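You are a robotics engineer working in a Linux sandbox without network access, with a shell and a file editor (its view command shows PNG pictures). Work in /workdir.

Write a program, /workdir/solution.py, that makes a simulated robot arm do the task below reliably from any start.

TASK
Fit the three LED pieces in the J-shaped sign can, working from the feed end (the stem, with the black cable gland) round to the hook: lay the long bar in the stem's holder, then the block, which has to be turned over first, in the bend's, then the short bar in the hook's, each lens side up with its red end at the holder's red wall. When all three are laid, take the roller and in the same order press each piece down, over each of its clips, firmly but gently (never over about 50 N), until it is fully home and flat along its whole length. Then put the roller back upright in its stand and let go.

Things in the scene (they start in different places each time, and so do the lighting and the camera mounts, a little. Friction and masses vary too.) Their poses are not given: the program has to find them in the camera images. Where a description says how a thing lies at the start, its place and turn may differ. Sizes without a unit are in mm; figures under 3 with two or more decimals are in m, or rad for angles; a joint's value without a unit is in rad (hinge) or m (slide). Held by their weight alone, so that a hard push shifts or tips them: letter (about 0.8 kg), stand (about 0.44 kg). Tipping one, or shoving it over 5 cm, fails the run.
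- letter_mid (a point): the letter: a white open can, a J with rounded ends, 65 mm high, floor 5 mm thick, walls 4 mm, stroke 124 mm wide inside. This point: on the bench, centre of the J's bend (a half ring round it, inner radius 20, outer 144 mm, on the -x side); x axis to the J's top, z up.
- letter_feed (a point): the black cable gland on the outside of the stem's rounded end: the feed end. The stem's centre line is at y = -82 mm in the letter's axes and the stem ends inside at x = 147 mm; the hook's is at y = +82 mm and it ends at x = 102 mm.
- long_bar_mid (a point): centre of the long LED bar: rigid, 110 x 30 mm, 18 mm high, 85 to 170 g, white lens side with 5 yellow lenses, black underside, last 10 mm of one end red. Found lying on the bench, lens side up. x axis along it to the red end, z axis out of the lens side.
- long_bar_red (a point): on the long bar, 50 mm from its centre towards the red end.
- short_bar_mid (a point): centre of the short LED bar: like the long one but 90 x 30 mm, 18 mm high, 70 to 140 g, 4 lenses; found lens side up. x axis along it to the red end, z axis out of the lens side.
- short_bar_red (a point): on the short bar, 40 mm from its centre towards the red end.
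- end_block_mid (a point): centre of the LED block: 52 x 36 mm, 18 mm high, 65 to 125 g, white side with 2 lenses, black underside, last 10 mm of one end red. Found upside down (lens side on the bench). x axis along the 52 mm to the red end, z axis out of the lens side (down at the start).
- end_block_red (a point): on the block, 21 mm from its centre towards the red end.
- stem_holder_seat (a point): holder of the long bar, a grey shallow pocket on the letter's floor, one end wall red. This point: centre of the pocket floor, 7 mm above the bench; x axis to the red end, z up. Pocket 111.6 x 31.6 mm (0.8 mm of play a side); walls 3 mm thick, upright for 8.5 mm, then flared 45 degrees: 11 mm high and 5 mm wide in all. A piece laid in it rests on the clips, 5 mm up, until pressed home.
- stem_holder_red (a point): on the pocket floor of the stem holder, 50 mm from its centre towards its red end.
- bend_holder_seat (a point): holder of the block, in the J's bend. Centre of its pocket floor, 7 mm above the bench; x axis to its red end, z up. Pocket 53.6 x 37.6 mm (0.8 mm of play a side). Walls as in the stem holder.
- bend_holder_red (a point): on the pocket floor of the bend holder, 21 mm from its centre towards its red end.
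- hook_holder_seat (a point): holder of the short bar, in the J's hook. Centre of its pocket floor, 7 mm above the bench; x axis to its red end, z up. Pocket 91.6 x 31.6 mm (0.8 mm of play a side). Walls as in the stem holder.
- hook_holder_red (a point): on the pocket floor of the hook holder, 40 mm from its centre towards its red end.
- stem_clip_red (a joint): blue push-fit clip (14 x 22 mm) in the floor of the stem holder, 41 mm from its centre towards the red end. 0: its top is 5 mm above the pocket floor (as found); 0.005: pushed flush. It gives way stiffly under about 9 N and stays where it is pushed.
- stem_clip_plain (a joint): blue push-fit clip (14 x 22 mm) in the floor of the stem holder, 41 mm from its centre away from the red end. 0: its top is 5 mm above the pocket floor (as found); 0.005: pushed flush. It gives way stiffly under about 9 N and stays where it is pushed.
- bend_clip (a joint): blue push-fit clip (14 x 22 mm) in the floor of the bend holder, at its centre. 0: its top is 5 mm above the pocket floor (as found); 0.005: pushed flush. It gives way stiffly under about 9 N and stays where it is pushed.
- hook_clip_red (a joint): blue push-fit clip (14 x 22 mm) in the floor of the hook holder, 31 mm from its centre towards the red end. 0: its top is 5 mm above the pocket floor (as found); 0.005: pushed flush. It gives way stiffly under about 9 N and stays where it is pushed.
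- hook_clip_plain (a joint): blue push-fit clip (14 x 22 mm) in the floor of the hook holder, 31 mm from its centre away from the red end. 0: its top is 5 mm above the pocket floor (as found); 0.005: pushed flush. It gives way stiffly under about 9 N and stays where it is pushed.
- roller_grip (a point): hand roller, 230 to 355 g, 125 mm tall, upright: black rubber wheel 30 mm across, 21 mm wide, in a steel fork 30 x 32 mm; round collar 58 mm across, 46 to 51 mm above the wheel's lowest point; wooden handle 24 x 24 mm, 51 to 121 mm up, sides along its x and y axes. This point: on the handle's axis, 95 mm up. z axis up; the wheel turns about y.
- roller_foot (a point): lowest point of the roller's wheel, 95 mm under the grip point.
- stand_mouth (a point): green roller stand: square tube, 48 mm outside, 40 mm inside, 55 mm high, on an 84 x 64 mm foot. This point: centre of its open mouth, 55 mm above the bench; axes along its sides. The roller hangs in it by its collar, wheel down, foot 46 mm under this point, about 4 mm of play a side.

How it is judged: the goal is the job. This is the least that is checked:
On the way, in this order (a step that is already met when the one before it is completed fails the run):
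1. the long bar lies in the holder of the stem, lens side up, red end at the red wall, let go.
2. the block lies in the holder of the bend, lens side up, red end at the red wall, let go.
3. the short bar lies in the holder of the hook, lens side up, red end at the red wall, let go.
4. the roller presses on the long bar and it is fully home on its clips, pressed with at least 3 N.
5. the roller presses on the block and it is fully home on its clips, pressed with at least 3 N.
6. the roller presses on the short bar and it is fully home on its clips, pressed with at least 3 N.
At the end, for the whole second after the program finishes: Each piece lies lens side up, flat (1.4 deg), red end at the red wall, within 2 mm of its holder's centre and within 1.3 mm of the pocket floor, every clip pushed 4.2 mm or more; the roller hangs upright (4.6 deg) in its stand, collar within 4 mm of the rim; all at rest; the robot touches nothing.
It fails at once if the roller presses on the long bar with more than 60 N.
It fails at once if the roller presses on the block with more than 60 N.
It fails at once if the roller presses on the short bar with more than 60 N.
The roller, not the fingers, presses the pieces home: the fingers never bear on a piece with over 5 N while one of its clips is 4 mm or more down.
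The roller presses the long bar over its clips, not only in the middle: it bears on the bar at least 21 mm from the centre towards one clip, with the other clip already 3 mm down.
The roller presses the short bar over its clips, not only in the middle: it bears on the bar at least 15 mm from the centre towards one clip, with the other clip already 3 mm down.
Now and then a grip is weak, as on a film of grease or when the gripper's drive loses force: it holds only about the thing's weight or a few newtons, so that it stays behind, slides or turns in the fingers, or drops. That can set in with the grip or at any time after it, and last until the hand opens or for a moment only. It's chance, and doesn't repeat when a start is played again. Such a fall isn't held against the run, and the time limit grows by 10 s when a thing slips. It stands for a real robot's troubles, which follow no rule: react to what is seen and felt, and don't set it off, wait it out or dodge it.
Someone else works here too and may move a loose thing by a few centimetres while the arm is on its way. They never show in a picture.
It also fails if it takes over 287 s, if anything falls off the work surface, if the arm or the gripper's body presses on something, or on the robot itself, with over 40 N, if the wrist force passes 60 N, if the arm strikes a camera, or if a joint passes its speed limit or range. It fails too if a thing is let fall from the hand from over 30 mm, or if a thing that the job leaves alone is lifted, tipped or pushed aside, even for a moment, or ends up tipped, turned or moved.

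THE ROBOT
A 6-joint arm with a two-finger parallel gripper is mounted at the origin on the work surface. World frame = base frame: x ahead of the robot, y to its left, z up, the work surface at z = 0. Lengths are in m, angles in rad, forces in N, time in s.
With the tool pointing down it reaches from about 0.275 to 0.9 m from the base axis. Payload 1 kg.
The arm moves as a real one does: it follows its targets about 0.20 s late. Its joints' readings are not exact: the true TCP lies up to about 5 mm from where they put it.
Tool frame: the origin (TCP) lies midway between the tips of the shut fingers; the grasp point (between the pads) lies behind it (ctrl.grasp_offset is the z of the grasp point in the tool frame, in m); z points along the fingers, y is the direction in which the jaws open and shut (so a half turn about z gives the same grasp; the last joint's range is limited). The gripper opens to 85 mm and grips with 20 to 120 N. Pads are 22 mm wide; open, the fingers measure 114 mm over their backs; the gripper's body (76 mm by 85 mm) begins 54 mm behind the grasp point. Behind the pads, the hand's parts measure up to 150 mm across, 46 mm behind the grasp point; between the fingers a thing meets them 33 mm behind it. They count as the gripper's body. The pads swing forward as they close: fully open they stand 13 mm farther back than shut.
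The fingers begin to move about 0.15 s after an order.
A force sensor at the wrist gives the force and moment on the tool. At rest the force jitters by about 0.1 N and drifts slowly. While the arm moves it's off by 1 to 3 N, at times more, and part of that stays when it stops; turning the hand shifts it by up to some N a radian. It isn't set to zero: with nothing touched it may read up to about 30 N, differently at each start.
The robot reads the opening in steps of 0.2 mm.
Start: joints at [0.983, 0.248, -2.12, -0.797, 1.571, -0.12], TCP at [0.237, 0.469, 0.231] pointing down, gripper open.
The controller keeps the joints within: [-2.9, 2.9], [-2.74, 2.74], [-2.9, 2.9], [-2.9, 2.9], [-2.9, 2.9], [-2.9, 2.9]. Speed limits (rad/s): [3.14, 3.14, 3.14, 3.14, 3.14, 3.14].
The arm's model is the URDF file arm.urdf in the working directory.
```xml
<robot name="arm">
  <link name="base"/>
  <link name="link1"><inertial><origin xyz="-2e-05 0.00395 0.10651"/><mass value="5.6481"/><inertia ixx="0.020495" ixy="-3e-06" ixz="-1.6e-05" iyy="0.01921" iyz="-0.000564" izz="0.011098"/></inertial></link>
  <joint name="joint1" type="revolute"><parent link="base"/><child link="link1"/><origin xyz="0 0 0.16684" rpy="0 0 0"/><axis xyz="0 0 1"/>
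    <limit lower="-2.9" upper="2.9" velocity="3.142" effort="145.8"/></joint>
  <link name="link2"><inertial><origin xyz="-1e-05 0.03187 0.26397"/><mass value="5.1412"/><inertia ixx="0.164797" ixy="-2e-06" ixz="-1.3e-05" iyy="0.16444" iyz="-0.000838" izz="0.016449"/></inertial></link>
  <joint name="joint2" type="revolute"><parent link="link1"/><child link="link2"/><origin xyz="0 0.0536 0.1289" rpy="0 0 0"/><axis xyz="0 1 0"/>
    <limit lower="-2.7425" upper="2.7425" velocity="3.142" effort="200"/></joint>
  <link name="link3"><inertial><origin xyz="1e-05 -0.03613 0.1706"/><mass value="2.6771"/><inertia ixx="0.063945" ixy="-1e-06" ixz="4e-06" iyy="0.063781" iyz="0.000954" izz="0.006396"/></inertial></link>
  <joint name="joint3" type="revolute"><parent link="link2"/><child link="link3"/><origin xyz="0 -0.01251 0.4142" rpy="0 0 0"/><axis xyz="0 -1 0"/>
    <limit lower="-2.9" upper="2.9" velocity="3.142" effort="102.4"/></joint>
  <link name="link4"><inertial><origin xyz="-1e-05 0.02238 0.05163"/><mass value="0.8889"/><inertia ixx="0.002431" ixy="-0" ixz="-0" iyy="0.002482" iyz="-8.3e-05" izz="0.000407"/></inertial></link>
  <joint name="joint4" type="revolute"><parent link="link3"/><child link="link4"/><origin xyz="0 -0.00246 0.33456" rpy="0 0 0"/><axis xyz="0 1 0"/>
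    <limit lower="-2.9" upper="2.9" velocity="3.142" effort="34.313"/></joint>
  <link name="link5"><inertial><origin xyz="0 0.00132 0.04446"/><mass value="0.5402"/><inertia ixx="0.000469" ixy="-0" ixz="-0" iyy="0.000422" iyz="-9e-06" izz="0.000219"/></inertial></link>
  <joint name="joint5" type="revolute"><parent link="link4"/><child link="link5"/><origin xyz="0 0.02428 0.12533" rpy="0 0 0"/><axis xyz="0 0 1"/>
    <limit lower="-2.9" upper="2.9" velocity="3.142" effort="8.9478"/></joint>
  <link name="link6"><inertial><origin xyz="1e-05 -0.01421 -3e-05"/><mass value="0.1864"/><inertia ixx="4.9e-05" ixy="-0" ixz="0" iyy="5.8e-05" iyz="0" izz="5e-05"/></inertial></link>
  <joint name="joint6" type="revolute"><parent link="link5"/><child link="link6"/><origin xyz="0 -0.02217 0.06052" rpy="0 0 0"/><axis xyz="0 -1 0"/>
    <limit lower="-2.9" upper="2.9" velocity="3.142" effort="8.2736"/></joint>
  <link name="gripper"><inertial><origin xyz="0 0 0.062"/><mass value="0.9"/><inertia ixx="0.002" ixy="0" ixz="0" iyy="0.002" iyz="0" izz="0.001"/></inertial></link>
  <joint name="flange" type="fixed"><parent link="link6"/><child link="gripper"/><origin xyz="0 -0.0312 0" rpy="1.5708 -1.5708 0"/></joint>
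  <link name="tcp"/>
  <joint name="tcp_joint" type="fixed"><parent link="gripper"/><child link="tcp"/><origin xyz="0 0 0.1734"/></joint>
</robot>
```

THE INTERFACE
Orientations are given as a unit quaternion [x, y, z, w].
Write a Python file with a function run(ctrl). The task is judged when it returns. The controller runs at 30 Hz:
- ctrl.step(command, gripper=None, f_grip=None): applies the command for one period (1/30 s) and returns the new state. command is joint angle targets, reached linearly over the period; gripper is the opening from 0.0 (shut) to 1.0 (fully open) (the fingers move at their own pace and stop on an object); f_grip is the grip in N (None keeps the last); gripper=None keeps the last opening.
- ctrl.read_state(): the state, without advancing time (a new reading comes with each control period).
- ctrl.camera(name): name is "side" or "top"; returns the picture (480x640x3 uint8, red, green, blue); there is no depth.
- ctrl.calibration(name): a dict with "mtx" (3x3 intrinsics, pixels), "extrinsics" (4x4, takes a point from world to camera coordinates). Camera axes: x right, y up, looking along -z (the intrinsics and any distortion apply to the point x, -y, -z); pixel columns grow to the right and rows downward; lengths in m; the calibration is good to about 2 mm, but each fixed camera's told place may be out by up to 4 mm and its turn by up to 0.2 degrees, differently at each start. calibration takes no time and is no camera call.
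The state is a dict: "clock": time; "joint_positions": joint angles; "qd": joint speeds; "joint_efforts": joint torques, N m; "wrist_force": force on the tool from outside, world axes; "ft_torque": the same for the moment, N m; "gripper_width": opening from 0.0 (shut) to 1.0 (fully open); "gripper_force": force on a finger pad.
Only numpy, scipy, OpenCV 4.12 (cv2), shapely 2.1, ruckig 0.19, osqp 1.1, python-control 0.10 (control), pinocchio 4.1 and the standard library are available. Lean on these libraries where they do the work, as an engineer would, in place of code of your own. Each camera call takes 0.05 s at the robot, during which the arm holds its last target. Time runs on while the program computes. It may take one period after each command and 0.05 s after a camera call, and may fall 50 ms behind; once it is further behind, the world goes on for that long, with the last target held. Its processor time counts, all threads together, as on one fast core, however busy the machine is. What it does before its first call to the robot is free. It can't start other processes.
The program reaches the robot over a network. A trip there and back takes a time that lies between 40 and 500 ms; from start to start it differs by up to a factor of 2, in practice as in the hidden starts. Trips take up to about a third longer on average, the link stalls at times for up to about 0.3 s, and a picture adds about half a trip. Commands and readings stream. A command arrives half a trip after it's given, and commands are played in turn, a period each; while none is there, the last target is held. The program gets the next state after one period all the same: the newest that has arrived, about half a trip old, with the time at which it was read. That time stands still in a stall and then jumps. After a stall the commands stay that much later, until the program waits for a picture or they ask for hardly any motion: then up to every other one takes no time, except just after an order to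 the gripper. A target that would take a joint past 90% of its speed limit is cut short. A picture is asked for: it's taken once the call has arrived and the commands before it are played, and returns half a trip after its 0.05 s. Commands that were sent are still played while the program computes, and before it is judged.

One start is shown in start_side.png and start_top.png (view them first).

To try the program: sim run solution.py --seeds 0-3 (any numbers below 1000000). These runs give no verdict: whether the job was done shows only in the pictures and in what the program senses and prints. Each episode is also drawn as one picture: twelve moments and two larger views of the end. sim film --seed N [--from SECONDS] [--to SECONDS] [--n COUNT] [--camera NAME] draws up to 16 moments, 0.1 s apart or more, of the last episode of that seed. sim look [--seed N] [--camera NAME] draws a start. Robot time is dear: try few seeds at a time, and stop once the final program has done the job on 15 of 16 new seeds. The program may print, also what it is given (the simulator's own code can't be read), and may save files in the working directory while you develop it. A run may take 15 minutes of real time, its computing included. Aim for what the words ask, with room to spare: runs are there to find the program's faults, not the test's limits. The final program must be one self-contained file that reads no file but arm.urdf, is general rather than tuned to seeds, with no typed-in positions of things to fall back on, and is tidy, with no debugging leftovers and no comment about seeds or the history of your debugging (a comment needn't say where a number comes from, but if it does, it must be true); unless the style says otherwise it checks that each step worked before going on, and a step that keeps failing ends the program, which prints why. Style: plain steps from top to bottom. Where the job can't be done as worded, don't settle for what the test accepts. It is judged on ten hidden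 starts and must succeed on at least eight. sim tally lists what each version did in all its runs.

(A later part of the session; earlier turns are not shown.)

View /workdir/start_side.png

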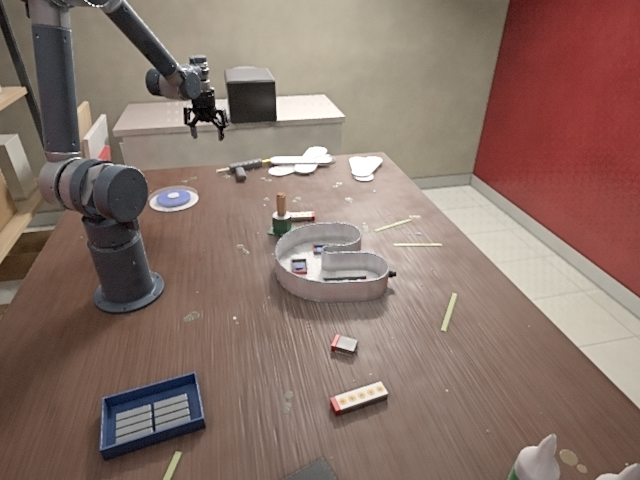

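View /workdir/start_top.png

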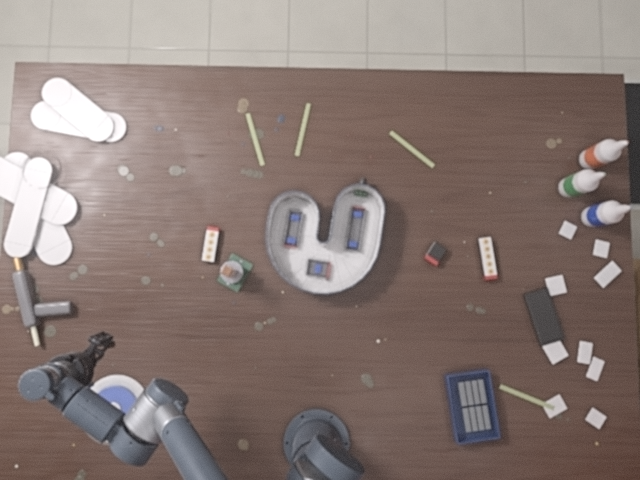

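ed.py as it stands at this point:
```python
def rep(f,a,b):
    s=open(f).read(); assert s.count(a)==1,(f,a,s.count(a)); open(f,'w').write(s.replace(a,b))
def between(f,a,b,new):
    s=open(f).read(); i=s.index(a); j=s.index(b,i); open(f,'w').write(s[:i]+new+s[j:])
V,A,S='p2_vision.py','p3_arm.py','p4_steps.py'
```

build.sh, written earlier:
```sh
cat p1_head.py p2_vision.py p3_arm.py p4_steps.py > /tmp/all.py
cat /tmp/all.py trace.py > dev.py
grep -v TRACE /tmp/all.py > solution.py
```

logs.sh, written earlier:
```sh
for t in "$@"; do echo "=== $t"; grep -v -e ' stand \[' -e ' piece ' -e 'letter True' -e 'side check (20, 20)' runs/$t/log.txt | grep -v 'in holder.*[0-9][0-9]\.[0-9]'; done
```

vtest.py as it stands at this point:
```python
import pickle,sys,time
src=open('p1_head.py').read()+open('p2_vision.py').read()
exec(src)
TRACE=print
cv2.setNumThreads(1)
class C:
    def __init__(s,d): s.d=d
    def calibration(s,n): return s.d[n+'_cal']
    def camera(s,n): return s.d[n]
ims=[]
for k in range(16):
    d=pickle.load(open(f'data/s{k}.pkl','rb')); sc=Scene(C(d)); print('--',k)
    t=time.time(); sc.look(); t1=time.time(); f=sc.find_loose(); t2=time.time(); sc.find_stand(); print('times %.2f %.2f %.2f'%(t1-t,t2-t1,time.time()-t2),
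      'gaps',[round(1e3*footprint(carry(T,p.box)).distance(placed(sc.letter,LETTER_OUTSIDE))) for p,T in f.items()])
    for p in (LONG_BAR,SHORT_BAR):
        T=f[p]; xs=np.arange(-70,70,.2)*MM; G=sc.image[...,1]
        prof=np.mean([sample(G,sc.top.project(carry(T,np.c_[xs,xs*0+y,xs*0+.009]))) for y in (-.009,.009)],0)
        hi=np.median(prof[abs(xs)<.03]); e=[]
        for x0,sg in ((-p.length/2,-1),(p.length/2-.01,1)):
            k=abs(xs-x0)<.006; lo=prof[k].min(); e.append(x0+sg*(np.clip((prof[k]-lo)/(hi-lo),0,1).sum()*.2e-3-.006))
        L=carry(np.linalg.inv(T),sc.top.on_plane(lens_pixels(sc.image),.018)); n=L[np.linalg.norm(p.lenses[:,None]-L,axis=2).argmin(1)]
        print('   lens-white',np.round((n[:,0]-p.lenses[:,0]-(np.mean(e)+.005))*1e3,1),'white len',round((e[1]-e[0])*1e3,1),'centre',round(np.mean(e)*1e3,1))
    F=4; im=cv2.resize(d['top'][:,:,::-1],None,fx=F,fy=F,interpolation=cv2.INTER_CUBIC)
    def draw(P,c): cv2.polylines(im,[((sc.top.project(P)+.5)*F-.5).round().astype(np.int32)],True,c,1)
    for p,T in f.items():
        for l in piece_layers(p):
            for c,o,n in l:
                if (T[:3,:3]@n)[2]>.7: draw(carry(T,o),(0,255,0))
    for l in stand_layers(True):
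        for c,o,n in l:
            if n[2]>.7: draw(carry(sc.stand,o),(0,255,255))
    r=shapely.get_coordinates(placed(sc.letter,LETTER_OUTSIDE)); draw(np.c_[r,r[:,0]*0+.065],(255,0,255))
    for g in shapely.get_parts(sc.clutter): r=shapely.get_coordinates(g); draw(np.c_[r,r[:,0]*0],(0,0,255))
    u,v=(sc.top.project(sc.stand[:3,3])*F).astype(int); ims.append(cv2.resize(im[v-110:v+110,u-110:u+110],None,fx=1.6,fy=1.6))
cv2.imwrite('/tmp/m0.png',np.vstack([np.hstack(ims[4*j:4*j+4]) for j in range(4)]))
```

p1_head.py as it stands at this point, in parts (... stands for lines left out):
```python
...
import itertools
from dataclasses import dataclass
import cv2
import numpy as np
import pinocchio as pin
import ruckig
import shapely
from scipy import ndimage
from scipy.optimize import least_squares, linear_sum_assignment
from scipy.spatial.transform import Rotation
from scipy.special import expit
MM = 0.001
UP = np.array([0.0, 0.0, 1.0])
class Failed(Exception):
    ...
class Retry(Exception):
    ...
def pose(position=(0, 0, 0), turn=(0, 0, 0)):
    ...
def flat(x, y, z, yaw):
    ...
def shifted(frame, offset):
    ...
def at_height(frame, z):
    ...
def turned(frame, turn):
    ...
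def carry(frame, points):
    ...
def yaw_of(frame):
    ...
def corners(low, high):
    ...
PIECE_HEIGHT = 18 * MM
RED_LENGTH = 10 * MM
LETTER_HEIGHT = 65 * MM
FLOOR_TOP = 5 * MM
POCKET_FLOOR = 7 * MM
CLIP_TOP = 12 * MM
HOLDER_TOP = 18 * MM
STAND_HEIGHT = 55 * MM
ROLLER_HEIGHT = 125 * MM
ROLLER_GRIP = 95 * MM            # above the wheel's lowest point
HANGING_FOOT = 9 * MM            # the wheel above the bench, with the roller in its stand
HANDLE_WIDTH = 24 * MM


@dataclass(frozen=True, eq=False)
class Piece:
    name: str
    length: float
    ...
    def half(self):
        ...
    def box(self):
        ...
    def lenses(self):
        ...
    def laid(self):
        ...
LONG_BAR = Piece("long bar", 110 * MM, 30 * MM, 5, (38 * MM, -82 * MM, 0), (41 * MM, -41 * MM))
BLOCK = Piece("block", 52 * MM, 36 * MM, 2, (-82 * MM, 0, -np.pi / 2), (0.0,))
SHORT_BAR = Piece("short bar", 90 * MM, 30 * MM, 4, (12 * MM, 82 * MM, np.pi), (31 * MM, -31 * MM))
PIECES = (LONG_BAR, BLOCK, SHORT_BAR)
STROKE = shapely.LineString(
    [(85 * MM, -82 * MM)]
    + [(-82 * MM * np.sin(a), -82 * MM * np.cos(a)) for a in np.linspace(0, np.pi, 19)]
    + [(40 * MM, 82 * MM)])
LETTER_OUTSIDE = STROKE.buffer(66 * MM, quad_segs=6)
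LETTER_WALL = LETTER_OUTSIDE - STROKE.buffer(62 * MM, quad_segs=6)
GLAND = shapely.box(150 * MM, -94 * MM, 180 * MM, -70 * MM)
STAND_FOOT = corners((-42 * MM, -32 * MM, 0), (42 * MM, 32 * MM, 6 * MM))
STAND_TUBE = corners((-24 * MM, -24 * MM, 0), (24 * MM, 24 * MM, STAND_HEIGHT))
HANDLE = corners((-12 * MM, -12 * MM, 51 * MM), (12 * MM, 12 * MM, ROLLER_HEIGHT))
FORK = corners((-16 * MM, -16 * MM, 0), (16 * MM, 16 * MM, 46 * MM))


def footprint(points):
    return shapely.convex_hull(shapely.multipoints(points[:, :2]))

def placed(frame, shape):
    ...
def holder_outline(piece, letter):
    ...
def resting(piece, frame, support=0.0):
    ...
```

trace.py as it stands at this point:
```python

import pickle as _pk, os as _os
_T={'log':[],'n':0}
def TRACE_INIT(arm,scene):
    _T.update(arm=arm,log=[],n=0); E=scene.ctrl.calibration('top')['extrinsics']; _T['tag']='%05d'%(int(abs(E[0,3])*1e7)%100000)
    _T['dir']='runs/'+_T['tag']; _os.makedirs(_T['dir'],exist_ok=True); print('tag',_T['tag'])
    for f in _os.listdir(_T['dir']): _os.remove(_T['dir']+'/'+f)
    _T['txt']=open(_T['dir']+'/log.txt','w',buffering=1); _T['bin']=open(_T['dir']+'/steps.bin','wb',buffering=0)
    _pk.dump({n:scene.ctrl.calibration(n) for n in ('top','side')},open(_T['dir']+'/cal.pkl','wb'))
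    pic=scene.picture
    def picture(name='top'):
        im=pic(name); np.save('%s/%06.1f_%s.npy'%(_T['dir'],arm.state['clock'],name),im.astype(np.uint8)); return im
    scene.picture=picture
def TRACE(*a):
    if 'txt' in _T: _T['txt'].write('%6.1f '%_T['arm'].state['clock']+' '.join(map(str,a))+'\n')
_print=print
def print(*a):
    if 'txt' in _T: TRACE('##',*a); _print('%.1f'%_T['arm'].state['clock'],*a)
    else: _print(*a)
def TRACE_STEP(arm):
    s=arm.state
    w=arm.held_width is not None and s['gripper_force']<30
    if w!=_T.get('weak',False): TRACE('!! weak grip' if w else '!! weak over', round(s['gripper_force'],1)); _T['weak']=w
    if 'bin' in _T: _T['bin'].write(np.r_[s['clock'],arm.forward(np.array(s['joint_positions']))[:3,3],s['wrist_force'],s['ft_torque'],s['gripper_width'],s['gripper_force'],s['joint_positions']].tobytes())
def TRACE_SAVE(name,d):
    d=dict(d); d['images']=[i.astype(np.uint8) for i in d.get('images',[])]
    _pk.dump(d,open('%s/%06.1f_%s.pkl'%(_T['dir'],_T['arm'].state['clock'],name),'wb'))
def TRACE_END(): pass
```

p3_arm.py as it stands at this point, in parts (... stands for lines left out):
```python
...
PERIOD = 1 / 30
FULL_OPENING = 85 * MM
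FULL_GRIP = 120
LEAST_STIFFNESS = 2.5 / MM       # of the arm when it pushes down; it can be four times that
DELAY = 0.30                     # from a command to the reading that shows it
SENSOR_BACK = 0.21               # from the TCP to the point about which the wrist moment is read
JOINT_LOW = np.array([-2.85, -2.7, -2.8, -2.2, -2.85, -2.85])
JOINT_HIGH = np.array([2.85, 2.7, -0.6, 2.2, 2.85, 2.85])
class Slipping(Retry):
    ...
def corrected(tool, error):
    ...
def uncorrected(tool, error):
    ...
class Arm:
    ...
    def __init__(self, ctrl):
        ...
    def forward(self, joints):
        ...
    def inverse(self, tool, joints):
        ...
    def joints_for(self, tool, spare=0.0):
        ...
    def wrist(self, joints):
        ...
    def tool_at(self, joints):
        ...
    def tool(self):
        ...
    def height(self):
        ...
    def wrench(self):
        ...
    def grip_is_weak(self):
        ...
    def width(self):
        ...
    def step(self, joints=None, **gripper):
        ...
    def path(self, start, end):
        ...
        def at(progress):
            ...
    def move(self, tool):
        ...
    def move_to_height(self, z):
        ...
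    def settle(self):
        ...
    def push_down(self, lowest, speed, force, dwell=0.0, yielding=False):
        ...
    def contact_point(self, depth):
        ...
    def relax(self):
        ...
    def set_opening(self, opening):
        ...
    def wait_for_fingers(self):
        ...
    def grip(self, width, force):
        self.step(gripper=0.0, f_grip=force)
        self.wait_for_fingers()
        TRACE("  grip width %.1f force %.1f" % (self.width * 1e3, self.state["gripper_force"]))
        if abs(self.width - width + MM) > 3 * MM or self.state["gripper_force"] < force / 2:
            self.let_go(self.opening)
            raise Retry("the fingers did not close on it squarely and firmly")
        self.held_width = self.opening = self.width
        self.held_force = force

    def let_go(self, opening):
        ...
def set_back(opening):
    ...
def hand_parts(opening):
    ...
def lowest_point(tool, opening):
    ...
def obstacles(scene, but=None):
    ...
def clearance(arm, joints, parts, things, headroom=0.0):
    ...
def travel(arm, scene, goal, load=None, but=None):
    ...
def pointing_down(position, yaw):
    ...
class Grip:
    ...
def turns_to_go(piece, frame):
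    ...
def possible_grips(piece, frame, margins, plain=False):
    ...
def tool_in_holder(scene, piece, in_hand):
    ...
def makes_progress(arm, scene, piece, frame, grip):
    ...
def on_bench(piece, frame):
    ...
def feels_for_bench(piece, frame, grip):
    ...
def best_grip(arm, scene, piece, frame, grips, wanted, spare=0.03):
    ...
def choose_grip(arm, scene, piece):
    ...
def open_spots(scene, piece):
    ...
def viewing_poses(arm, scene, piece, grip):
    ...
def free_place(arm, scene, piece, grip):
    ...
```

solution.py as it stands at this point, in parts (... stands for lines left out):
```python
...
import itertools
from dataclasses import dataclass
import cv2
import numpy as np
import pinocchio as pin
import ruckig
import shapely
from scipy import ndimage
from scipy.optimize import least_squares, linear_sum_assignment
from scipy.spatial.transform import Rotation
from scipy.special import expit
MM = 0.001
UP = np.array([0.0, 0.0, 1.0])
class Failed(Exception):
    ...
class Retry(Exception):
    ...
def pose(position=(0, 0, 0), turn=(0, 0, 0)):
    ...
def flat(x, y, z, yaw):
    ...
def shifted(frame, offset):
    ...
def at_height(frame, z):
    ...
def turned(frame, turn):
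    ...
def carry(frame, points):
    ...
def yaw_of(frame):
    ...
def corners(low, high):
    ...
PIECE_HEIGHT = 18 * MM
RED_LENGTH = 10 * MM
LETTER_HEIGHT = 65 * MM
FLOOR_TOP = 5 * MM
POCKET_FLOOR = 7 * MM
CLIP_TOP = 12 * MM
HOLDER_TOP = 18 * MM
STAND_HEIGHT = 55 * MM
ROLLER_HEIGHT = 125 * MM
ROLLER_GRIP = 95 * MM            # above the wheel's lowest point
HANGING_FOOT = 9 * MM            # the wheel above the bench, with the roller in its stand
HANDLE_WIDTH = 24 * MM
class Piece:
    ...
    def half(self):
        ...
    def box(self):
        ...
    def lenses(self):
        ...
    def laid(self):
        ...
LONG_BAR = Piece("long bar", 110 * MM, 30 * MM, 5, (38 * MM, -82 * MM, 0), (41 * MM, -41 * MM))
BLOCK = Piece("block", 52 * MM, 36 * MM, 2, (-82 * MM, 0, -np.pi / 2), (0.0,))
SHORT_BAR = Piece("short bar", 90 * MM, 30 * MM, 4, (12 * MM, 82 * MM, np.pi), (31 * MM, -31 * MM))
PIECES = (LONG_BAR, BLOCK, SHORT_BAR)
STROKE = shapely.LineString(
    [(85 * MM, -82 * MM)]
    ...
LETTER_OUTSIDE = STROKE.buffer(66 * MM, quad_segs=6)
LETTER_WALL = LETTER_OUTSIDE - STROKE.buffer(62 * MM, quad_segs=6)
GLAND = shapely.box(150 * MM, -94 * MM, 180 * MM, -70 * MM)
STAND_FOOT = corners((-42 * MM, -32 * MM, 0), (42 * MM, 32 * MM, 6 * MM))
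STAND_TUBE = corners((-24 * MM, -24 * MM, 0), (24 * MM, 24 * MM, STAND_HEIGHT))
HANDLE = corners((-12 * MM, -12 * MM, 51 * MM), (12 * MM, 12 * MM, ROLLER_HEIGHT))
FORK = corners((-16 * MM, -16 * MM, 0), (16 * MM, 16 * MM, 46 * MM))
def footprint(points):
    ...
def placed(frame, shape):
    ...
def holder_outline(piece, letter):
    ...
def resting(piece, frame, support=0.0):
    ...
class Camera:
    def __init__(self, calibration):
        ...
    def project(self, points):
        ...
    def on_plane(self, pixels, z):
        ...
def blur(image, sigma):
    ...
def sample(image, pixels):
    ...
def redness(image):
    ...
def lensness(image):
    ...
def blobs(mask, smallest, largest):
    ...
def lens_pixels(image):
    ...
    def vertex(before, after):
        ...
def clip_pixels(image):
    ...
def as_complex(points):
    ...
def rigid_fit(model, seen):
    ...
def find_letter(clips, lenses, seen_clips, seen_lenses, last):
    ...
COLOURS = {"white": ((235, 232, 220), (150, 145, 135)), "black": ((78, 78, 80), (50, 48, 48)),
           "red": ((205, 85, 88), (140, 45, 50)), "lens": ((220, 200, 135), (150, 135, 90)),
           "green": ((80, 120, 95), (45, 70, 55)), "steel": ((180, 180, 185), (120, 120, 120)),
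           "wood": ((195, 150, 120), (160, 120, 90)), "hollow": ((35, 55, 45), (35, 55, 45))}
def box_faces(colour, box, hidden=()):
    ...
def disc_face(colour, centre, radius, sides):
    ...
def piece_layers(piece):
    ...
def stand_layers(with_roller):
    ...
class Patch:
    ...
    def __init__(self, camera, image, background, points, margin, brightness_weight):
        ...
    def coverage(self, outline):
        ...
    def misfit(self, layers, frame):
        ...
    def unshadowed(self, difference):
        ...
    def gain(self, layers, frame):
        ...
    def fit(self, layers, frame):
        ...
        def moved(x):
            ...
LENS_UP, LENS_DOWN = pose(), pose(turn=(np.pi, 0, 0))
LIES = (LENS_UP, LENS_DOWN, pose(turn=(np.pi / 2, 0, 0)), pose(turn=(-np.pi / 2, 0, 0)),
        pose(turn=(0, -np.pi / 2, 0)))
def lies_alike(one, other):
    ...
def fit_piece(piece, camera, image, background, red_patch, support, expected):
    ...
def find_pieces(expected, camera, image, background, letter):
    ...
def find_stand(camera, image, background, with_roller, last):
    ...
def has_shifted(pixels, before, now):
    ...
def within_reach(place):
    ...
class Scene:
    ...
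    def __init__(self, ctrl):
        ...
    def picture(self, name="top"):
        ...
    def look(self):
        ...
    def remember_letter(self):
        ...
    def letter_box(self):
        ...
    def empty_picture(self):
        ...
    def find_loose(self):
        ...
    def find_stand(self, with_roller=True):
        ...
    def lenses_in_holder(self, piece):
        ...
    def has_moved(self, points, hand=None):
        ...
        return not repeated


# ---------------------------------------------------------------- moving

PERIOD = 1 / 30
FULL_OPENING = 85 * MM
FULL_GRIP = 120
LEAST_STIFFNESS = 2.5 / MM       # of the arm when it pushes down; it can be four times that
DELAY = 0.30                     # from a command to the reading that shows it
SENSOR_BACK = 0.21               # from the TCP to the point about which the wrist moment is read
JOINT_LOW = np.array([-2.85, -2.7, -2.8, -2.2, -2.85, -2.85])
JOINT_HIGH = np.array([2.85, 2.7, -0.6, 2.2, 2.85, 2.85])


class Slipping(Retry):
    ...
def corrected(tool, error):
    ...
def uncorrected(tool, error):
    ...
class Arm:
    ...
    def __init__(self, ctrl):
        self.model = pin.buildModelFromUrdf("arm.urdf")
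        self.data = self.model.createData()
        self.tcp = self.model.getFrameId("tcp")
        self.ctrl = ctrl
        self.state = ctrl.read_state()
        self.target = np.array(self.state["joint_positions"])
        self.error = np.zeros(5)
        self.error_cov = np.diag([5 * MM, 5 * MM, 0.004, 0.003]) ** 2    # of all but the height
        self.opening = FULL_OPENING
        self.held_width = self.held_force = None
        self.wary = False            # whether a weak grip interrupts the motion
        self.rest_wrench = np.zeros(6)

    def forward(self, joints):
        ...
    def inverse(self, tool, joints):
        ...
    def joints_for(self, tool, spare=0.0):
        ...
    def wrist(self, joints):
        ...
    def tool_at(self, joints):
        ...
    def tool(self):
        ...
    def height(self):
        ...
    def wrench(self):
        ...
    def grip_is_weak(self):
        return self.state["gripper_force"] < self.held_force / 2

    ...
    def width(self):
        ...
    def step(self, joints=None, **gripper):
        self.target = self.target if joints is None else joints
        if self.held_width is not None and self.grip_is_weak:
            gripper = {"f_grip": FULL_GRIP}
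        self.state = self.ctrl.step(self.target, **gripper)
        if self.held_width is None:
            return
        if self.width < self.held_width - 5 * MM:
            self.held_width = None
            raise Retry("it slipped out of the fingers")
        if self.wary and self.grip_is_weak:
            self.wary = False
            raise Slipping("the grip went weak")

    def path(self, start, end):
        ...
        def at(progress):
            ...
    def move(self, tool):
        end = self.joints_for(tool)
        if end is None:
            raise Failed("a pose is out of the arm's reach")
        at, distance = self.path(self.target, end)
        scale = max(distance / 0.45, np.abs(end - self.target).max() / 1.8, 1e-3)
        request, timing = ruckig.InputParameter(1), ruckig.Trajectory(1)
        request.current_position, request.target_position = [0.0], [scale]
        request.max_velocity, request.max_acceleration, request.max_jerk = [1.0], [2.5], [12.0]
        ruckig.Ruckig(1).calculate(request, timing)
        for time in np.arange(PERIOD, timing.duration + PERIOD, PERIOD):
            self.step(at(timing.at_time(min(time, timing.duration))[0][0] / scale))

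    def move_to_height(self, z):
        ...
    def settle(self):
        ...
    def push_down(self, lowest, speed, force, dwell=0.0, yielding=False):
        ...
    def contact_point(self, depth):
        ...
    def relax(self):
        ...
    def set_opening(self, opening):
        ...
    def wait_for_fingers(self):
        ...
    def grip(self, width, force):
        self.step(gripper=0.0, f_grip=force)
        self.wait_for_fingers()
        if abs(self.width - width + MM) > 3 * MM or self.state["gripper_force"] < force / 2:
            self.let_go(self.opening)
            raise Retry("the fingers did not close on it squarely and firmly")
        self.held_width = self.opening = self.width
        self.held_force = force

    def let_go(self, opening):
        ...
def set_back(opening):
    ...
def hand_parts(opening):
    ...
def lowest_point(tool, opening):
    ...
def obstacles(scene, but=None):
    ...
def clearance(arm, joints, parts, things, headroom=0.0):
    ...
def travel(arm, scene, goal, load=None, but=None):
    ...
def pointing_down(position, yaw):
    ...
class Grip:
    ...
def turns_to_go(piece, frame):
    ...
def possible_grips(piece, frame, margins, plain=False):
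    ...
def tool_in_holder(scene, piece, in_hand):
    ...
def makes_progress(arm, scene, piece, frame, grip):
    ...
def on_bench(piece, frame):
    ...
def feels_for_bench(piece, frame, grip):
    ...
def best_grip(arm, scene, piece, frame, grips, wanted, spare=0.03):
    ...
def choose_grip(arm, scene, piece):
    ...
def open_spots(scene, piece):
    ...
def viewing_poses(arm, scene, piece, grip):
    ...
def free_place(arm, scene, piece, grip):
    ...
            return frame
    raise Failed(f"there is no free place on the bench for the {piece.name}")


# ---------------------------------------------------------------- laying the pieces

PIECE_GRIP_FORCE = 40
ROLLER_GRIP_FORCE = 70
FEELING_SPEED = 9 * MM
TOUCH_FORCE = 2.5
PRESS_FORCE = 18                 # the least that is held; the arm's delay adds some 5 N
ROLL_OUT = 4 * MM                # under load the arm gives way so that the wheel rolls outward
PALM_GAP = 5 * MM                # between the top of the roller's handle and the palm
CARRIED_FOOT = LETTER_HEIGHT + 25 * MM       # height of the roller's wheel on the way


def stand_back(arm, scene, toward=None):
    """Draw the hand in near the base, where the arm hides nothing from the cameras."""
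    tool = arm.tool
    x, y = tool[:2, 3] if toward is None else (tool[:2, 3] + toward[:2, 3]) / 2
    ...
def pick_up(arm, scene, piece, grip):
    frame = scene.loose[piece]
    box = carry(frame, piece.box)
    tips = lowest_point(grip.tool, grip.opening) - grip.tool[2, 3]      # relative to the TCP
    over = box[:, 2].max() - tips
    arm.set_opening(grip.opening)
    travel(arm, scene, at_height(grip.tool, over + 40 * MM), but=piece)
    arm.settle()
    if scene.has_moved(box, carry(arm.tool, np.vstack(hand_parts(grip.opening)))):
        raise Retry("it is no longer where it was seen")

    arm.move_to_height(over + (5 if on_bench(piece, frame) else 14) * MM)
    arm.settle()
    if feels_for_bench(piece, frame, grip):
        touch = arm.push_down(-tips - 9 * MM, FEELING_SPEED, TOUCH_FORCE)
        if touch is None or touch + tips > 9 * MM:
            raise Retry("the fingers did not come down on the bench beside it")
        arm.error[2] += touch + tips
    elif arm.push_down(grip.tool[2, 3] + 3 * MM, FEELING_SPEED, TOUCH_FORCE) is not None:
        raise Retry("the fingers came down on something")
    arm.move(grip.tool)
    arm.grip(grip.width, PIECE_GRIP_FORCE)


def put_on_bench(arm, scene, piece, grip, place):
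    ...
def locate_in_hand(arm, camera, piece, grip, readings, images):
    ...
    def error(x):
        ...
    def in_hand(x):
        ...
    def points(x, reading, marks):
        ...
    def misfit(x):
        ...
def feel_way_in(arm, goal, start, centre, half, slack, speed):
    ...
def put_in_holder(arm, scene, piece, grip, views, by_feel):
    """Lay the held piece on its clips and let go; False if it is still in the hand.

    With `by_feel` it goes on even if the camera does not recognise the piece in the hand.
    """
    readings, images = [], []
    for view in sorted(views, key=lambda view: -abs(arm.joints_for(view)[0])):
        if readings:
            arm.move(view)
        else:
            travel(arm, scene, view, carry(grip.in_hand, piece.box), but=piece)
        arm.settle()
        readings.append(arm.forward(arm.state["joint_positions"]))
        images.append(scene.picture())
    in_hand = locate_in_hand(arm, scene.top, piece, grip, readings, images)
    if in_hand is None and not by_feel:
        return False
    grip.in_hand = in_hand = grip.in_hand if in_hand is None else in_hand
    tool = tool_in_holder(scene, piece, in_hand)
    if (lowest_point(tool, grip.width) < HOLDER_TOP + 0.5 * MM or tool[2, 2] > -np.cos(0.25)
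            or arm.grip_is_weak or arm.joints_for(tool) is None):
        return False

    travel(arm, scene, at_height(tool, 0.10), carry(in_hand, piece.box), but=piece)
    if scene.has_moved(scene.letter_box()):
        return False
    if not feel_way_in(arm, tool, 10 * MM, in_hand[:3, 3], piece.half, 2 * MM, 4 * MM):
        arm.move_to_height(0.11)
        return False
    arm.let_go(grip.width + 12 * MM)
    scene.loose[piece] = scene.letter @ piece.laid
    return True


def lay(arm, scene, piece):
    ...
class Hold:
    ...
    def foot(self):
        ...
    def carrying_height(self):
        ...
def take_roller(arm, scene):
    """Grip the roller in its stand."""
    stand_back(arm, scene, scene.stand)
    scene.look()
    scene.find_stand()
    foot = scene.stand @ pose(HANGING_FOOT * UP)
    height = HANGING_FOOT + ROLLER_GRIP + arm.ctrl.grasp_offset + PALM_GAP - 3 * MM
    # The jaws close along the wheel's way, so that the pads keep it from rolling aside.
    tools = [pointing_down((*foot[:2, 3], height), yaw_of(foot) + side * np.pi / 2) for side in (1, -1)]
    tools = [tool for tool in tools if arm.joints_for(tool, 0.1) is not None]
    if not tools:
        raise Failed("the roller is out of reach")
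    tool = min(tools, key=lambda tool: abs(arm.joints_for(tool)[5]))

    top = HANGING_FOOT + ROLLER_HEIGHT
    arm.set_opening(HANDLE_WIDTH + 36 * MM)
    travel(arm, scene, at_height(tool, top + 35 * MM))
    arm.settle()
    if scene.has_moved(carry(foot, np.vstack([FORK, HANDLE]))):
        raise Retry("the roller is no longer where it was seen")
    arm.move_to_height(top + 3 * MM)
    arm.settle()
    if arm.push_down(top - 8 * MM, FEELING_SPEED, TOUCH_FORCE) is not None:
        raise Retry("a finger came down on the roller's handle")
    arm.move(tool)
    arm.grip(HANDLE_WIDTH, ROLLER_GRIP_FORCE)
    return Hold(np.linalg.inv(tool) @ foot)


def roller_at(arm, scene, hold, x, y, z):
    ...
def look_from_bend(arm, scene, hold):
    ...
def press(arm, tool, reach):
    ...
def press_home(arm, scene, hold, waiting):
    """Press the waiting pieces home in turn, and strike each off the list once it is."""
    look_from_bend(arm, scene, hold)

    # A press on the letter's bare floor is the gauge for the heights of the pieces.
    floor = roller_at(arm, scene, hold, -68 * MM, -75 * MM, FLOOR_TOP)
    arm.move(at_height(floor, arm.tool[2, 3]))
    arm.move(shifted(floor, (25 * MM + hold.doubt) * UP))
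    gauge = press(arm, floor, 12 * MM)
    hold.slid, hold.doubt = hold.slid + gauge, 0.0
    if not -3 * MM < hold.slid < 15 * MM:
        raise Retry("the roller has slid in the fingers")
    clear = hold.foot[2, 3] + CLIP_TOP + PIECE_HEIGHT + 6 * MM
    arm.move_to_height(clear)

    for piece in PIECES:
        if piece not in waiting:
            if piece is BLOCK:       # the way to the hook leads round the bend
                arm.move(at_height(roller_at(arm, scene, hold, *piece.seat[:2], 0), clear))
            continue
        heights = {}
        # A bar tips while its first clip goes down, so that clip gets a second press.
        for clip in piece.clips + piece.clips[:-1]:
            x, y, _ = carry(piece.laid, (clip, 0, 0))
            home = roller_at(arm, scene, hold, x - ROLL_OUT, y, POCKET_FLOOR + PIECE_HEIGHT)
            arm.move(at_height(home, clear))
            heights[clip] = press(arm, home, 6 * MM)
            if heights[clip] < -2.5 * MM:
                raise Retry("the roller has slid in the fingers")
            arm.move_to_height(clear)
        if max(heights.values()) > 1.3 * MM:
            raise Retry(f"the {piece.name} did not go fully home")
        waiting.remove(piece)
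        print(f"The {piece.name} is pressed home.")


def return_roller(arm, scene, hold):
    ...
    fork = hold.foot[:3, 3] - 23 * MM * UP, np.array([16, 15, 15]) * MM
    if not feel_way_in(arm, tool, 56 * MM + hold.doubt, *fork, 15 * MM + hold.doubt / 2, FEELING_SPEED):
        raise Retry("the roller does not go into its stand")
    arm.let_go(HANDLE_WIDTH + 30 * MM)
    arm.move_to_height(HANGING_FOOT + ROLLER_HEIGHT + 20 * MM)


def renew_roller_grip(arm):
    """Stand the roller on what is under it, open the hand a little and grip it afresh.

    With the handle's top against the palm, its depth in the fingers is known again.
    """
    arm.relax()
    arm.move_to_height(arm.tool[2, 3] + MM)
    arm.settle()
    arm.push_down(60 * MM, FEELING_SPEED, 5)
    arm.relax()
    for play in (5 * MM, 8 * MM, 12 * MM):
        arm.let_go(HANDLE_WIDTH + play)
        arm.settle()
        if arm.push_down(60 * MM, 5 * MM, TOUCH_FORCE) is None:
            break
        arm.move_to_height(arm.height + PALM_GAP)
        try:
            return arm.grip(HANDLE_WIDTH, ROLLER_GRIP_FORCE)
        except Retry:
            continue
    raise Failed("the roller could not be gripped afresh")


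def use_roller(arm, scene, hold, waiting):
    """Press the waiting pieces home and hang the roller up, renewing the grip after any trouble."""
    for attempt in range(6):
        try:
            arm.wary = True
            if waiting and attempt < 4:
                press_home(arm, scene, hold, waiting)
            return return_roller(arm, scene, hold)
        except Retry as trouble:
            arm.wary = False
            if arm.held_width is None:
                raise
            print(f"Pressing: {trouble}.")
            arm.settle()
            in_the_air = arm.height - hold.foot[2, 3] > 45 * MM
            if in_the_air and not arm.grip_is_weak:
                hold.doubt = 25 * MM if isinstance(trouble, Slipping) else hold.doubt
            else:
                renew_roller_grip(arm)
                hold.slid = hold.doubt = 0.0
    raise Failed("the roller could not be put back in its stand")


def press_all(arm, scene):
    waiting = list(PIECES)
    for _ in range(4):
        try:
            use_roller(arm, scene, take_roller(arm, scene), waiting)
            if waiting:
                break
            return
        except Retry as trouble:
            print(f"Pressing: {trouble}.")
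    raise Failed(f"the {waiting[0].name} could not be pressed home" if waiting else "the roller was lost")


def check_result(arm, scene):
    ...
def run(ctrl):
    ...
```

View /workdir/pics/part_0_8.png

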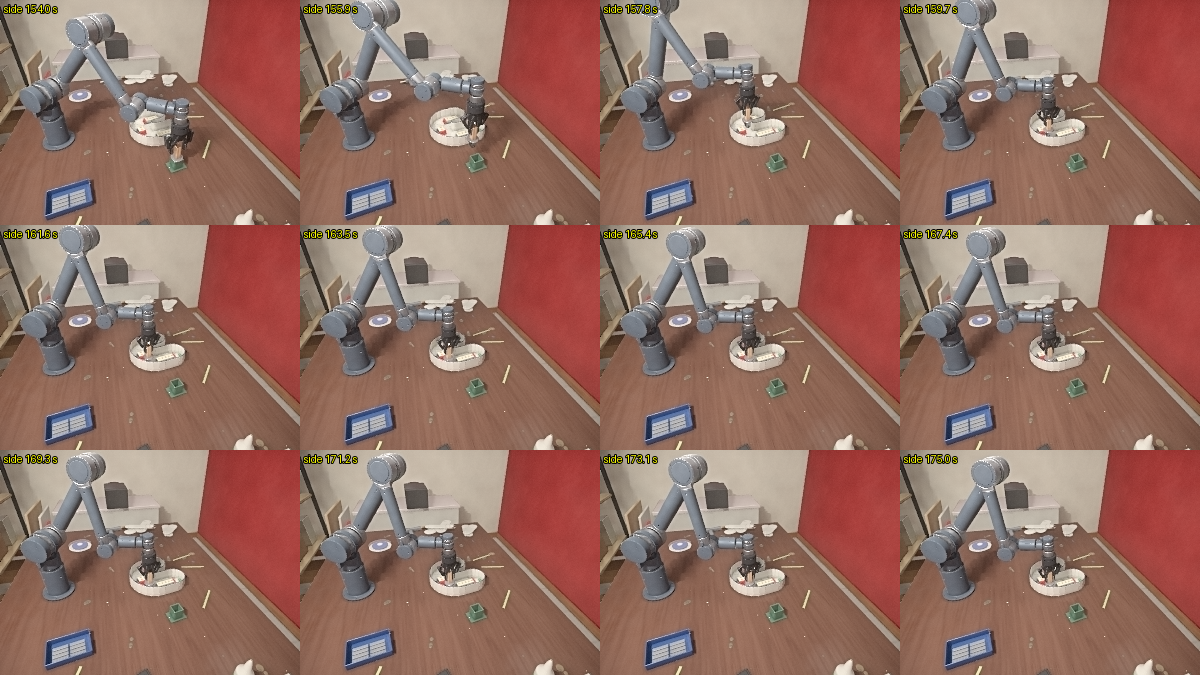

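```bash
cd /workdir; python - <<'E'
from ed import *
rep(A,'''        if self.held_width is not None and self.grip_is_weak:
            gripper = {"f_grip": FULL_GRIP}
''','')
rep(A,"FULL_GRIP = 120\n","")
rep(A,'''return self.state["gripper_force"] < self.held_force / 2''','''return self.state["gripper_force"] < 0.88 * self.grip_force''')
rep(A,"        self.held_width = self.held_force = None\n","        self.grip_force = 0.0\n        self.held_width = None\n")
rep(A,"        self.held_force = force\n","")
rep(A,"        self.step(gripper=0.0, f_grip=force)\n","        self.grip_force = force\n        self.step(gripper=0.0, f_grip=force)\n")
rep(A,'''self.state["gripper_force"] < force / 2:''','''self.grip_is_weak:''')
rep(A,"        request.max_velocity, request.max_acceleration, request.max_jerk = [1.0], [2.5], [12.0]\n",
"""        gentle = self.held_width is not None and self.grip_is_weak
        request.max_velocity, request.max_acceleration, request.max_jerk = [1.0], [0.8 if gentle else 2.5], [12.0]
""")
rep(S,"ROLLER_GRIP_FORCE = 70","ROLLER_GRIP_FORCE = 90")
rep(S,"over + 40 * MM","over + 55 * MM")
rep(S,"PALM_GAP = 5 * MM                # between the top of the roller's handle and the palm\n","")
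rep(S,"arm.ctrl.grasp_offset + PALM_GAP - 3 * MM","arm.ctrl.grasp_offset")
rep('p1_head.py',"HANDLE_WIDTH = 24 * MM","COLLAR_TOP = 51 * MM\nHANDLE_WIDTH = 24 * MM")
rep('p1_head.py',"-12 * MM, 51 * MM)","-12 * MM, COLLAR_TOP)")
between(S,"def renew_roller_grip","def press_all",'''def renew_roller_grip(arm, hold):
    """Stand the roller on what is under it, open the hand a little and grip it afresh.

    The fingertips feel for the collar, which tells the right height for the new grip.
    """
    arm.relax()
    arm.move_to_height(arm.tool[2, 3] + 2 * MM)
    arm.settle()
    arm.push_down(COLLAR_TOP - 5 * MM, FEELING_SPEED, TOUCH_FORCE)
    arm.relax()
    for play in (5 * MM, 8 * MM, 12 * MM):
        arm.let_go(HANDLE_WIDTH + play)
        arm.move_to_height(arm.tool[2, 3] + MM)
        arm.settle()
        collar = arm.push_down(COLLAR_TOP - 5 * MM, 7 * MM, TOUCH_FORCE)
        if collar is None:
            break
        arm.move_to_height(collar - COLLAR_TOP + hold.gripped[2, 3])
        try:
            arm.grip(HANDLE_WIDTH, ROLLER_GRIP_FORCE)
        except Retry:
            continue
        hold.slid = hold.doubt = 0.0
        return
    raise Failed("the roller could not be gripped afresh")


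def use_roller(arm, scene, hold, waiting):
    """Press the waiting pieces home and hang the roller up, mending the grip after any trouble."""
    for attempt in range(7):
        try:
            arm.wary = not arm.grip_is_weak
            if waiting and attempt < 5:
                press_home(arm, scene, hold, waiting)
            return return_roller(arm, scene, hold)
        except Retry as trouble:
            arm.wary = False
            if arm.held_width is None:
                raise
            print(f"Pressing: {trouble}.")
            arm.settle()
            slipped = isinstance(trouble, Slipping)
            if slipped:
                hold.doubt = 35 * MM
            low = arm.height - hold.foot[2, 3] < 45 * MM
            if low and (arm.grip_is_weak or not slipped):
                renew_roller_grip(arm, hold)
    raise Failed("the roller could not be put back in its stand")


''')
rep(S,"    if not -3 * MM < hold.slid < 15 * MM:\n        raise Retry(\"the roller has slid in the fingers\")\n","    if arm.grip_is_weak or not -5 * MM < hold.slid < 15 * MM:\n        raise Retry(\"the roller has slid in the fingers\")\n    arm.wary = True\n")
rep('trace.py',"s['gripper_force']<30","arm.grip_is_weak")
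E
sh build.sh
cat > fault.py <<'E'

# fault injection (development only)
_orig_press=press; _orig_pih=put_in_holder; _orig_fwi=feel_way_in; _F={'n':0,'done':set()}
MODE='__MODE__'
def press(arm,tool,reach):
    _F['n']+=1
    r=_orig_press(arm,tool,reach)
    if 'renew' in MODE and _F['n']==3: raise Retry('INJECTED')
    return r
def put_in_holder(arm,scene,piece,grip,views,by_feel):
    if 'side' in MODE and piece is LONG_BAR and 'side' not in _F['done']:
        _F['done'].add('side'); t=tool_in_holder(scene,piece,grip.in_hand); t[:3,3]=views[0][:3,3]; travel(arm,scene,t)
        t=turned(t,1.05*scene.letter[:3,0]*np.sign(t[1,3])*-1); arm.move(t); arm.move_to_height(0.033); arm.let_go(0.06); arm.move_to_height(.08); raise Retry('INJECTED side')
    _F['piece']=piece
    return _orig_pih(arm,scene,piece,grip,views,by_feel)
def feel_way_in(arm,goal,start,centre,half,slack,speed):
    p=_F.get('piece')
    if 'drop' in MODE and p not in _F['done'] and p is not LONG_BAR:
        _F['done'].add(p); arm.move(turned(shifted(goal,(0.006,0.006,0.02)),0.15*UP)); arm.let_go(0.05); raise Retry('INJECTED drop')
    if 'off' in MODE: goal=shifted(goal,(0.004,-0.0045,0) if slack<0.005 else (0.005,0.005,0))
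    return _orig_fwi(arm,goal,start,centre,half,slack,speed)
E
cat > mkfault.sh <<'E'
(cat dev.py; sed "s/__MODE__/$1/" fault.py) > devf.py
E
rm -rf runs/*; sh mkfault.sh "renew off"; sim run devf.py --seeds 12;  sh mkfault.sh "side drop"; sim run devf.py --seeds 13; sh logs.sh $(ls runs) | grep -v -e 'grip width' -e ' dz ' -e ' fit ' -e ' error '
```

```text
seed 12: stopped at 287.01 s: out of time (287.01 s, 3.12 s of it while the program computed)
  peaks (forces smoothed over 0.04 s; joint_speed as a share of its limit): {'wrist_N': 23.73, 'joint_speed': 0.61}
  printed:
    tag 41567
    51.8 The long bar lies in its holder.
    124.6 The block lies in its holder.
    185.3 Laying the short bar: it could not be brought into its holder, so it was put down.
    249.5 Laying the short bar: it could not be brought into its holder, so it was put down.
seed 12 drawn, picture: /workdir/pics/film_30_12.png
1 run
seed 13: ran (72.87 s, 4.73 s of it while the program computed)
  peaks (forces smoothed over 0.04 s; joint_speed as a share of its limit): {'wrist_N': 20.38, 'joint_speed': 0.64}; upsets: ['long_bar was moved 32 mm at 2.9 s']
  printed:
    tag 55382
    3.9 Laying the long bar: it is no longer where it was seen.
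    21.2 Laying the long bar: INJECTED side.
    45.4 The long bar lies in its holder.
    61.7 Laying the block: it is not to be seen.
    63.3 Laying the block: it is not to be seen.
    64.8 Laying the block: it is not to be seen.
    66.4 Laying the block: it is not to be seen.
    67.9 Laying the block: it is not to be seen.
    69.4 Laying the block: it is not to be seen.
    71.0 Laying the block: it is not to be seen.
    71.0 Stopped: the block could not be laid in its holder.
seed 13 drawn, picture: /workdir/pics/film_31_13.png
1 run
=== 41567
   0.0 grip long bar True room 13.0 open 56 [-0. -0. -1.] [ 0.38  0.88 -2.04 -1.35  1.57  1.17]
   7.8   contact z -4.58 [-1.81, -0.9, 2.92, -0.13, 0.31, 0.04]
  13.7   show [3, 3] [0. 0. 0. 0. 0. 0. 0.] [1.5 9.  0. ]
  19.4   contact z 25.08 [-0.71, 0.54, 2.68, 0.03, 0.03, -0.0]
  23.9   contact z 24.16 [0.21, 0.43, 9.03, -0.03, -0.18, -0.16]
  23.9   feel 4.14 at [ 1.5 -0.5] caught [0.21 0.72]
  26.1   contact z 25.17 [-0.77, 0.16, 2.69, 0.0, 0.05, -0.01]
  29.9   contact z 22.96 [-0.39, -0.14, 8.42, -0.1, -0.41, -0.01]
  29.9   feel 2.94 at [ 2.9 -2.6] caught [ 0.97 -0.26]
  31.9   contact z 24.83 [-1.77, 0.44, 2.54, 0.08, 0.21, 0.01]
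  35.8   contact z 22.54 [-0.21, 0.22, 8.16, -0.03, -0.41, 0.02]
  35.8   feel 2.52 at [ 2.2 -2.6] caught [ 0.93 -0.12]
  37.7   contact z 24.66 [-2.2, 0.82, 2.61, 0.14, 0.3, 0.02]
  43.9   contact z 22.44 [0.15, 0.41, 7.12, -0.02, -0.48, 0.01]
  43.9   feel 2.42 at [ 1.7 -2.5] caught [1.09 0.19]
  45.9   contact z 24.44 [-1.86, 0.79, 2.66, 0.16, 0.23, 0.04]
  48.5   feel 1.29 at [ 0.4 -2.2] caught [ 0.71 -0.2 ]
  51.8 in holder long bar [[0.2, 0.7, 0.8, 1.0, 1.5], [0.5, 0.3, 0.0, -0.1, -0.1]]
  51.8 ## The long bar lies in its holder.
  51.8 grip block True room 10.0 open 72 [-0.24  0.66 -0.71] [-0.56  1.14 -1.03  0.07  2.02  0.5 ]
  66.0   contact z 9.61 [-0.5, 0.75, 2.56, -0.13, 0.33, -0.12]
  66.0   put down, expected 13.5
  69.6 grip block True room 10.0 open 72 [ 0.44  0.55 -0.71] [-1.09  0.83 -2.18 -1.06  2.27  1.02]
  84.0   contact z 7.61 [-0.44, 0.4, 2.79, -0.26, 0.26, -0.09]
  84.0   put down, expected 10.5
  87.6 grip block True room 10.0 open 56 [-0. -0. -1.] [-0.79  0.85 -2.28 -1.56  1.57 -0.11]
  94.6   contact z -4.50 [-2.27, 1.18, 4.47, 0.39, 0.36, 0.08]
 101.1   show [1, 1] [ 0.  0.  0.  0.  0.  0. 80.] [0.  1.5 0. ]
 106.5   contact z 25.02 [-0.93, 0.32, 3.01, 0.03, 0.19, -0.02]
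 107.7   contact z 24.77 [-3.26, 0.98, 9.61, 0.1, 0.63, -0.03]
 107.7   feel 5.35 at [-0.1  1.6] caught [-0.46  0.56]
 110.2   contact z 24.47 [-1.1, 0.46, 2.76, 0.06, 0.22, -0.02]
 111.4   contact z 24.13 [-4.99, 0.82, 10.49, 0.08, 0.96, -0.06]
 111.4   feel 4.70 at [ 2.2 -0.6] caught [-0.35  0.74]
 113.7   contact z 23.55 [-0.26, 1.53, 2.58, 0.23, 0.06, -0.03]
 115.2   contact z 22.59 [-2.71, 4.01, 8.79, 0.65, 0.65, 0.0]
 115.2   feel 3.17 at [ 3.1 -2.2] caught [-1.08 -0.15]
 117.5   contact z 22.73 [-1.66, 0.28, 3.32, 0.05, 0.27, -0.02]
 118.6   contact z 22.46 [-4.09, 0.74, 9.13, 0.13, 0.71, -0.03]
 118.6   feel 3.04 at [ 5.3 -1.6] caught [-0.09  1.12]
 120.8   contact z 22.77 [0.61, -0.06, 2.75, 0.01, -0.07, -0.01]
 121.4   feel 1.22 at [ 5.3 -3.6] caught [-1.2  -3.63]
 124.6 in holder block [[-1.2, -0.4], [-0.2, -0.4]]
 124.6 ## The block lies in its holder.
 124.6 grip short bar True room 10.0 open 50 [-0. -0. -1.] [-0.71  0.95 -1.75 -1.13  1.57  0.19]
 131.7   contact z -2.71 [-2.52, 1.32, 4.49, 0.43, 0.44, 0.1]
 137.3   show [2, 2] [0. 0. 0. 0. 0. 0. 0.] [1.5 0.  0. ]
 143.0   contact z 25.28 [-0.79, 0.29, 2.64, -0.01, 0.21, -0.01]
 146.5   contact z 25.13 [0.06, 0.37, 9.16, -0.06, 0.2, -0.02]
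 146.5   feel 5.12 at [ 1.7 -0.1] caught [-0.48  1.32]
 149.1   contact z 24.90 [-0.64, 0.2, 2.78, 0.04, 0.1, -0.04]
 152.6   contact z 23.99 [-0.15, 0.31, 8.84, -0.02, -0.12, -0.12]
 152.6   feel 3.98 at [ 3.7 -3.7] caught [0.38 0.46]
 154.9   contact z 24.78 [-0.82, 0.12, 2.59, 0.01, 0.1, 0.0]
 158.5   contact z 23.30 [-0.16, 0.01, 8.25, -0.1, -0.33, 0.02]
 158.5   feel 3.29 at [ 3.1 -6.1] caught [0.98 0.26]
 160.6   contact z 24.77 [-0.88, 0.03, 2.53, -0.01, 0.08, -0.0]
 165.1   contact z 23.24 [0.04, -0.28, 8.78, -0.12, -0.38, 0.08]
 165.1   feel 3.23 at [ 2.3 -6.2] caught [ 0.91 -0.05]
 167.2   contact z 24.78 [-0.99, 0.07, 2.5, -0.01, 0.09, -0.01]
 171.4   contact z 23.23 [0.07, -0.67, 8.5, -0.17, -0.39, 0.09]
 171.4   feel 3.22 at [ 1.7 -6.2] caught [ 0.94 -0.38]
 173.5   contact z 24.69 [-1.67, 0.04, 2.67, 0.0, 0.24, -0.01]
 178.0   contact z 23.18 [0.08, -0.4, 8.7, -0.15, -0.36, 0.07]
 178.0   feel 3.17 at [ 1.  -6.2] caught [ 0.86 -0.02]
 184.7   contact z 7.78 [-0.82, 0.74, 2.61, 0.2, 0.2, -0.01]
 184.7   put down, expected 8.0
 185.3 ## Laying the short bar: it could not be brought into its holder, so it was put down.
 188.0 grip short bar True room 10.0 open 50 [-0. -0. -1.] [-0.7   0.93 -1.8  -1.16  1.57  0.19]
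 194.7   contact z -3.15 [-3.95, 2.57, 6.53, 0.62, 0.74, 0.07]
 200.5   show [2, 2] [0. 0. 0. 0. 0. 0. 0.] [0. 0. 0.]
 206.2   contact z 25.39 [-0.87, 0.13, 2.78, 0.01, 0.24, -0.02]
 209.8   contact z 25.23 [-0.02, 0.31, 9.42, -0.05, 0.2, -0.01]
 209.8   feel 5.23 at [ 1.5 -0.1] caught [-0.45  1.1 ]
 212.4   contact z 24.99 [-0.63, 0.31, 2.55, 0.09, 0.09, -0.03]
 216.2   contact z 24.07 [0.14, 0.26, 8.79, -0.01, -0.12, -0.12]
 216.2   feel 4.07 at [ 3.4 -3.7] caught [0.21 0.4 ]
 218.5   contact z 24.72 [-0.98, 0.14, 2.88, -0.01, 0.08, 0.0]
 222.2   contact z 23.35 [-0.05, -0.16, 8.4, -0.13, -0.36, 0.01]
 222.2   feel 3.35 at [ 4.9 -6.1] caught [0.97 0.22]
 224.2   contact z 24.75 [-0.75, 0.09, 2.68, -0.01, 0.08, -0.0]
 228.7   contact z 23.27 [0.04, -0.4, 8.74, -0.18, -0.37, 0.05]
 228.7   feel 3.26 at [ 4.4 -6.2] caught [0.89 0.22]
 230.8   contact z 24.71 [-1.06, -0.07, 2.9, -0.01, 0.07, 0.01]
 235.6   contact z 23.16 [0.05, -0.35, 8.81, -0.15, -0.41, 0.05]
 235.6   feel 3.15 at [ 3.6 -6.2] caught [ 0.97 -0.02]
 237.7   contact z 24.69 [-0.88, 0.04, 2.69, -0.01, 0.09, -0.01]
 242.2   contact z 23.21 [0.07, -0.5, 8.72, -0.15, -0.36, 0.04]
 242.2   feel 3.20 at [ 2.7 -6.2] caught [ 0.83 -0.15]
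 248.9   contact z 7.88 [-0.84, 0.71, 3.21, 0.17, 0.24, -0.01]
 248.9   put down, expected 8.0
 249.5 ## Laying the short bar: it could not be brought into its holder, so it was put down.
 252.2 grip short bar True room 10.0 open 50 [-0. -0. -1.] [-0.7   0.93 -1.8  -1.16  1.57  0.19]
 259.1   contact z -3.08 [-1.55, 1.18, 2.87, 0.26, 0.29, 0.05]
 264.8   show [2, 2] [0. 0. 0. 0. 0. 0. 0.] [0. 0. 0.]
 270.4   contact z 25.31 [-0.9, 0.13, 2.57, -0.01, 0.24, -0.01]
 273.9   contact z 25.14 [-0.05, 0.19, 9.15, -0.07, 0.23, -0.02]
 273.9   feel 5.14 at [ 1.6 -0.1] caught [-0.53  1.1 ]
 276.6   contact z 24.79 [-0.41, 0.87, 2.62, 0.11, 0.11, -0.06]
 280.2   contact z 23.93 [0.13, 0.42, 8.7, -0.02, -0.09, -0.12]
 280.2   feel 3.93 at [ 3.4 -3.8] caught [0.14 0.72]
 282.7   contact z 24.48 [-0.97, 0.25, 2.85, -0.02, 0.08, -0.0]
=== 55382
   0.0 grip long bar True room 12.3 open 56 [-0.  0. -1.] [-0.46  1.   -1.59 -1.02  1.57  2.19]
   3.9 side check (18, 29) 0.94
   3.9 ## Laying the long bar: it is no longer where it was seen.
   6.2 grip long bar True room 13.0 open 56 [-0.  0. -1.] [-0.5   0.99 -1.61 -1.03  1.57  2.14]
  14.0   contact z -4.31 [-1.62, 0.59, 2.9, 0.17, 0.32, 0.01]
  21.2 ## Laying the long bar: INJECTED side.
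  23.1 grip long bar True room 13.0 open 56 [-0. -0. -1.] [-0.69  0.86 -2.45 -1.74  1.57 -0.64]
  30.1   contact z -4.96 [-1.12, 0.56, 2.5, 0.16, 0.2, 0.0]
  35.6   show [3, 3] [0. 0. 0. 0. 0. 0. 0.] [ 0.  10.5  0. ]
  41.5   contact z 23.99 [-0.27, 0.93, 2.64, 0.25, 0.21, -0.06]
  42.0   feel 1.29 at [-0.3 -0.7] caught [-1.33 -0.77]
  45.4 in holder long bar [[-0.6, -0.6, -0.1, -0.4, 0.1], [-1.7, -1.2, -1.2, -0.8, -0.6]]
  45.4 ## The long bar lies in its holder.
  45.4 grip block True room 10.0 open 72 [-0.7  -0.06 -0.71] [ 0.57  0.96 -1.43 -0.1   1.91  0.36]
  58.2   contact z 16.10 [-0.61, -0.16, 2.63, -0.16, -0.27, -0.06]
  58.2   put down, expected 13.5
  61.7 ## Laying the block: it is not to be seen.
  63.3 ## Laying the block: it is not to be seen.
  64.8 ## Laying the block: it is not to be seen.
  66.4 ## Laying the block: it is not to be seen.
  67.9 ## Laying the block: it is not to be seen.
  69.4 ## Laying the block: it is not to be seen.
  71.0 ## Laying the block: it is not to be seen.
  71.0 ## Stopped: the block could not be laid in its holder.
```

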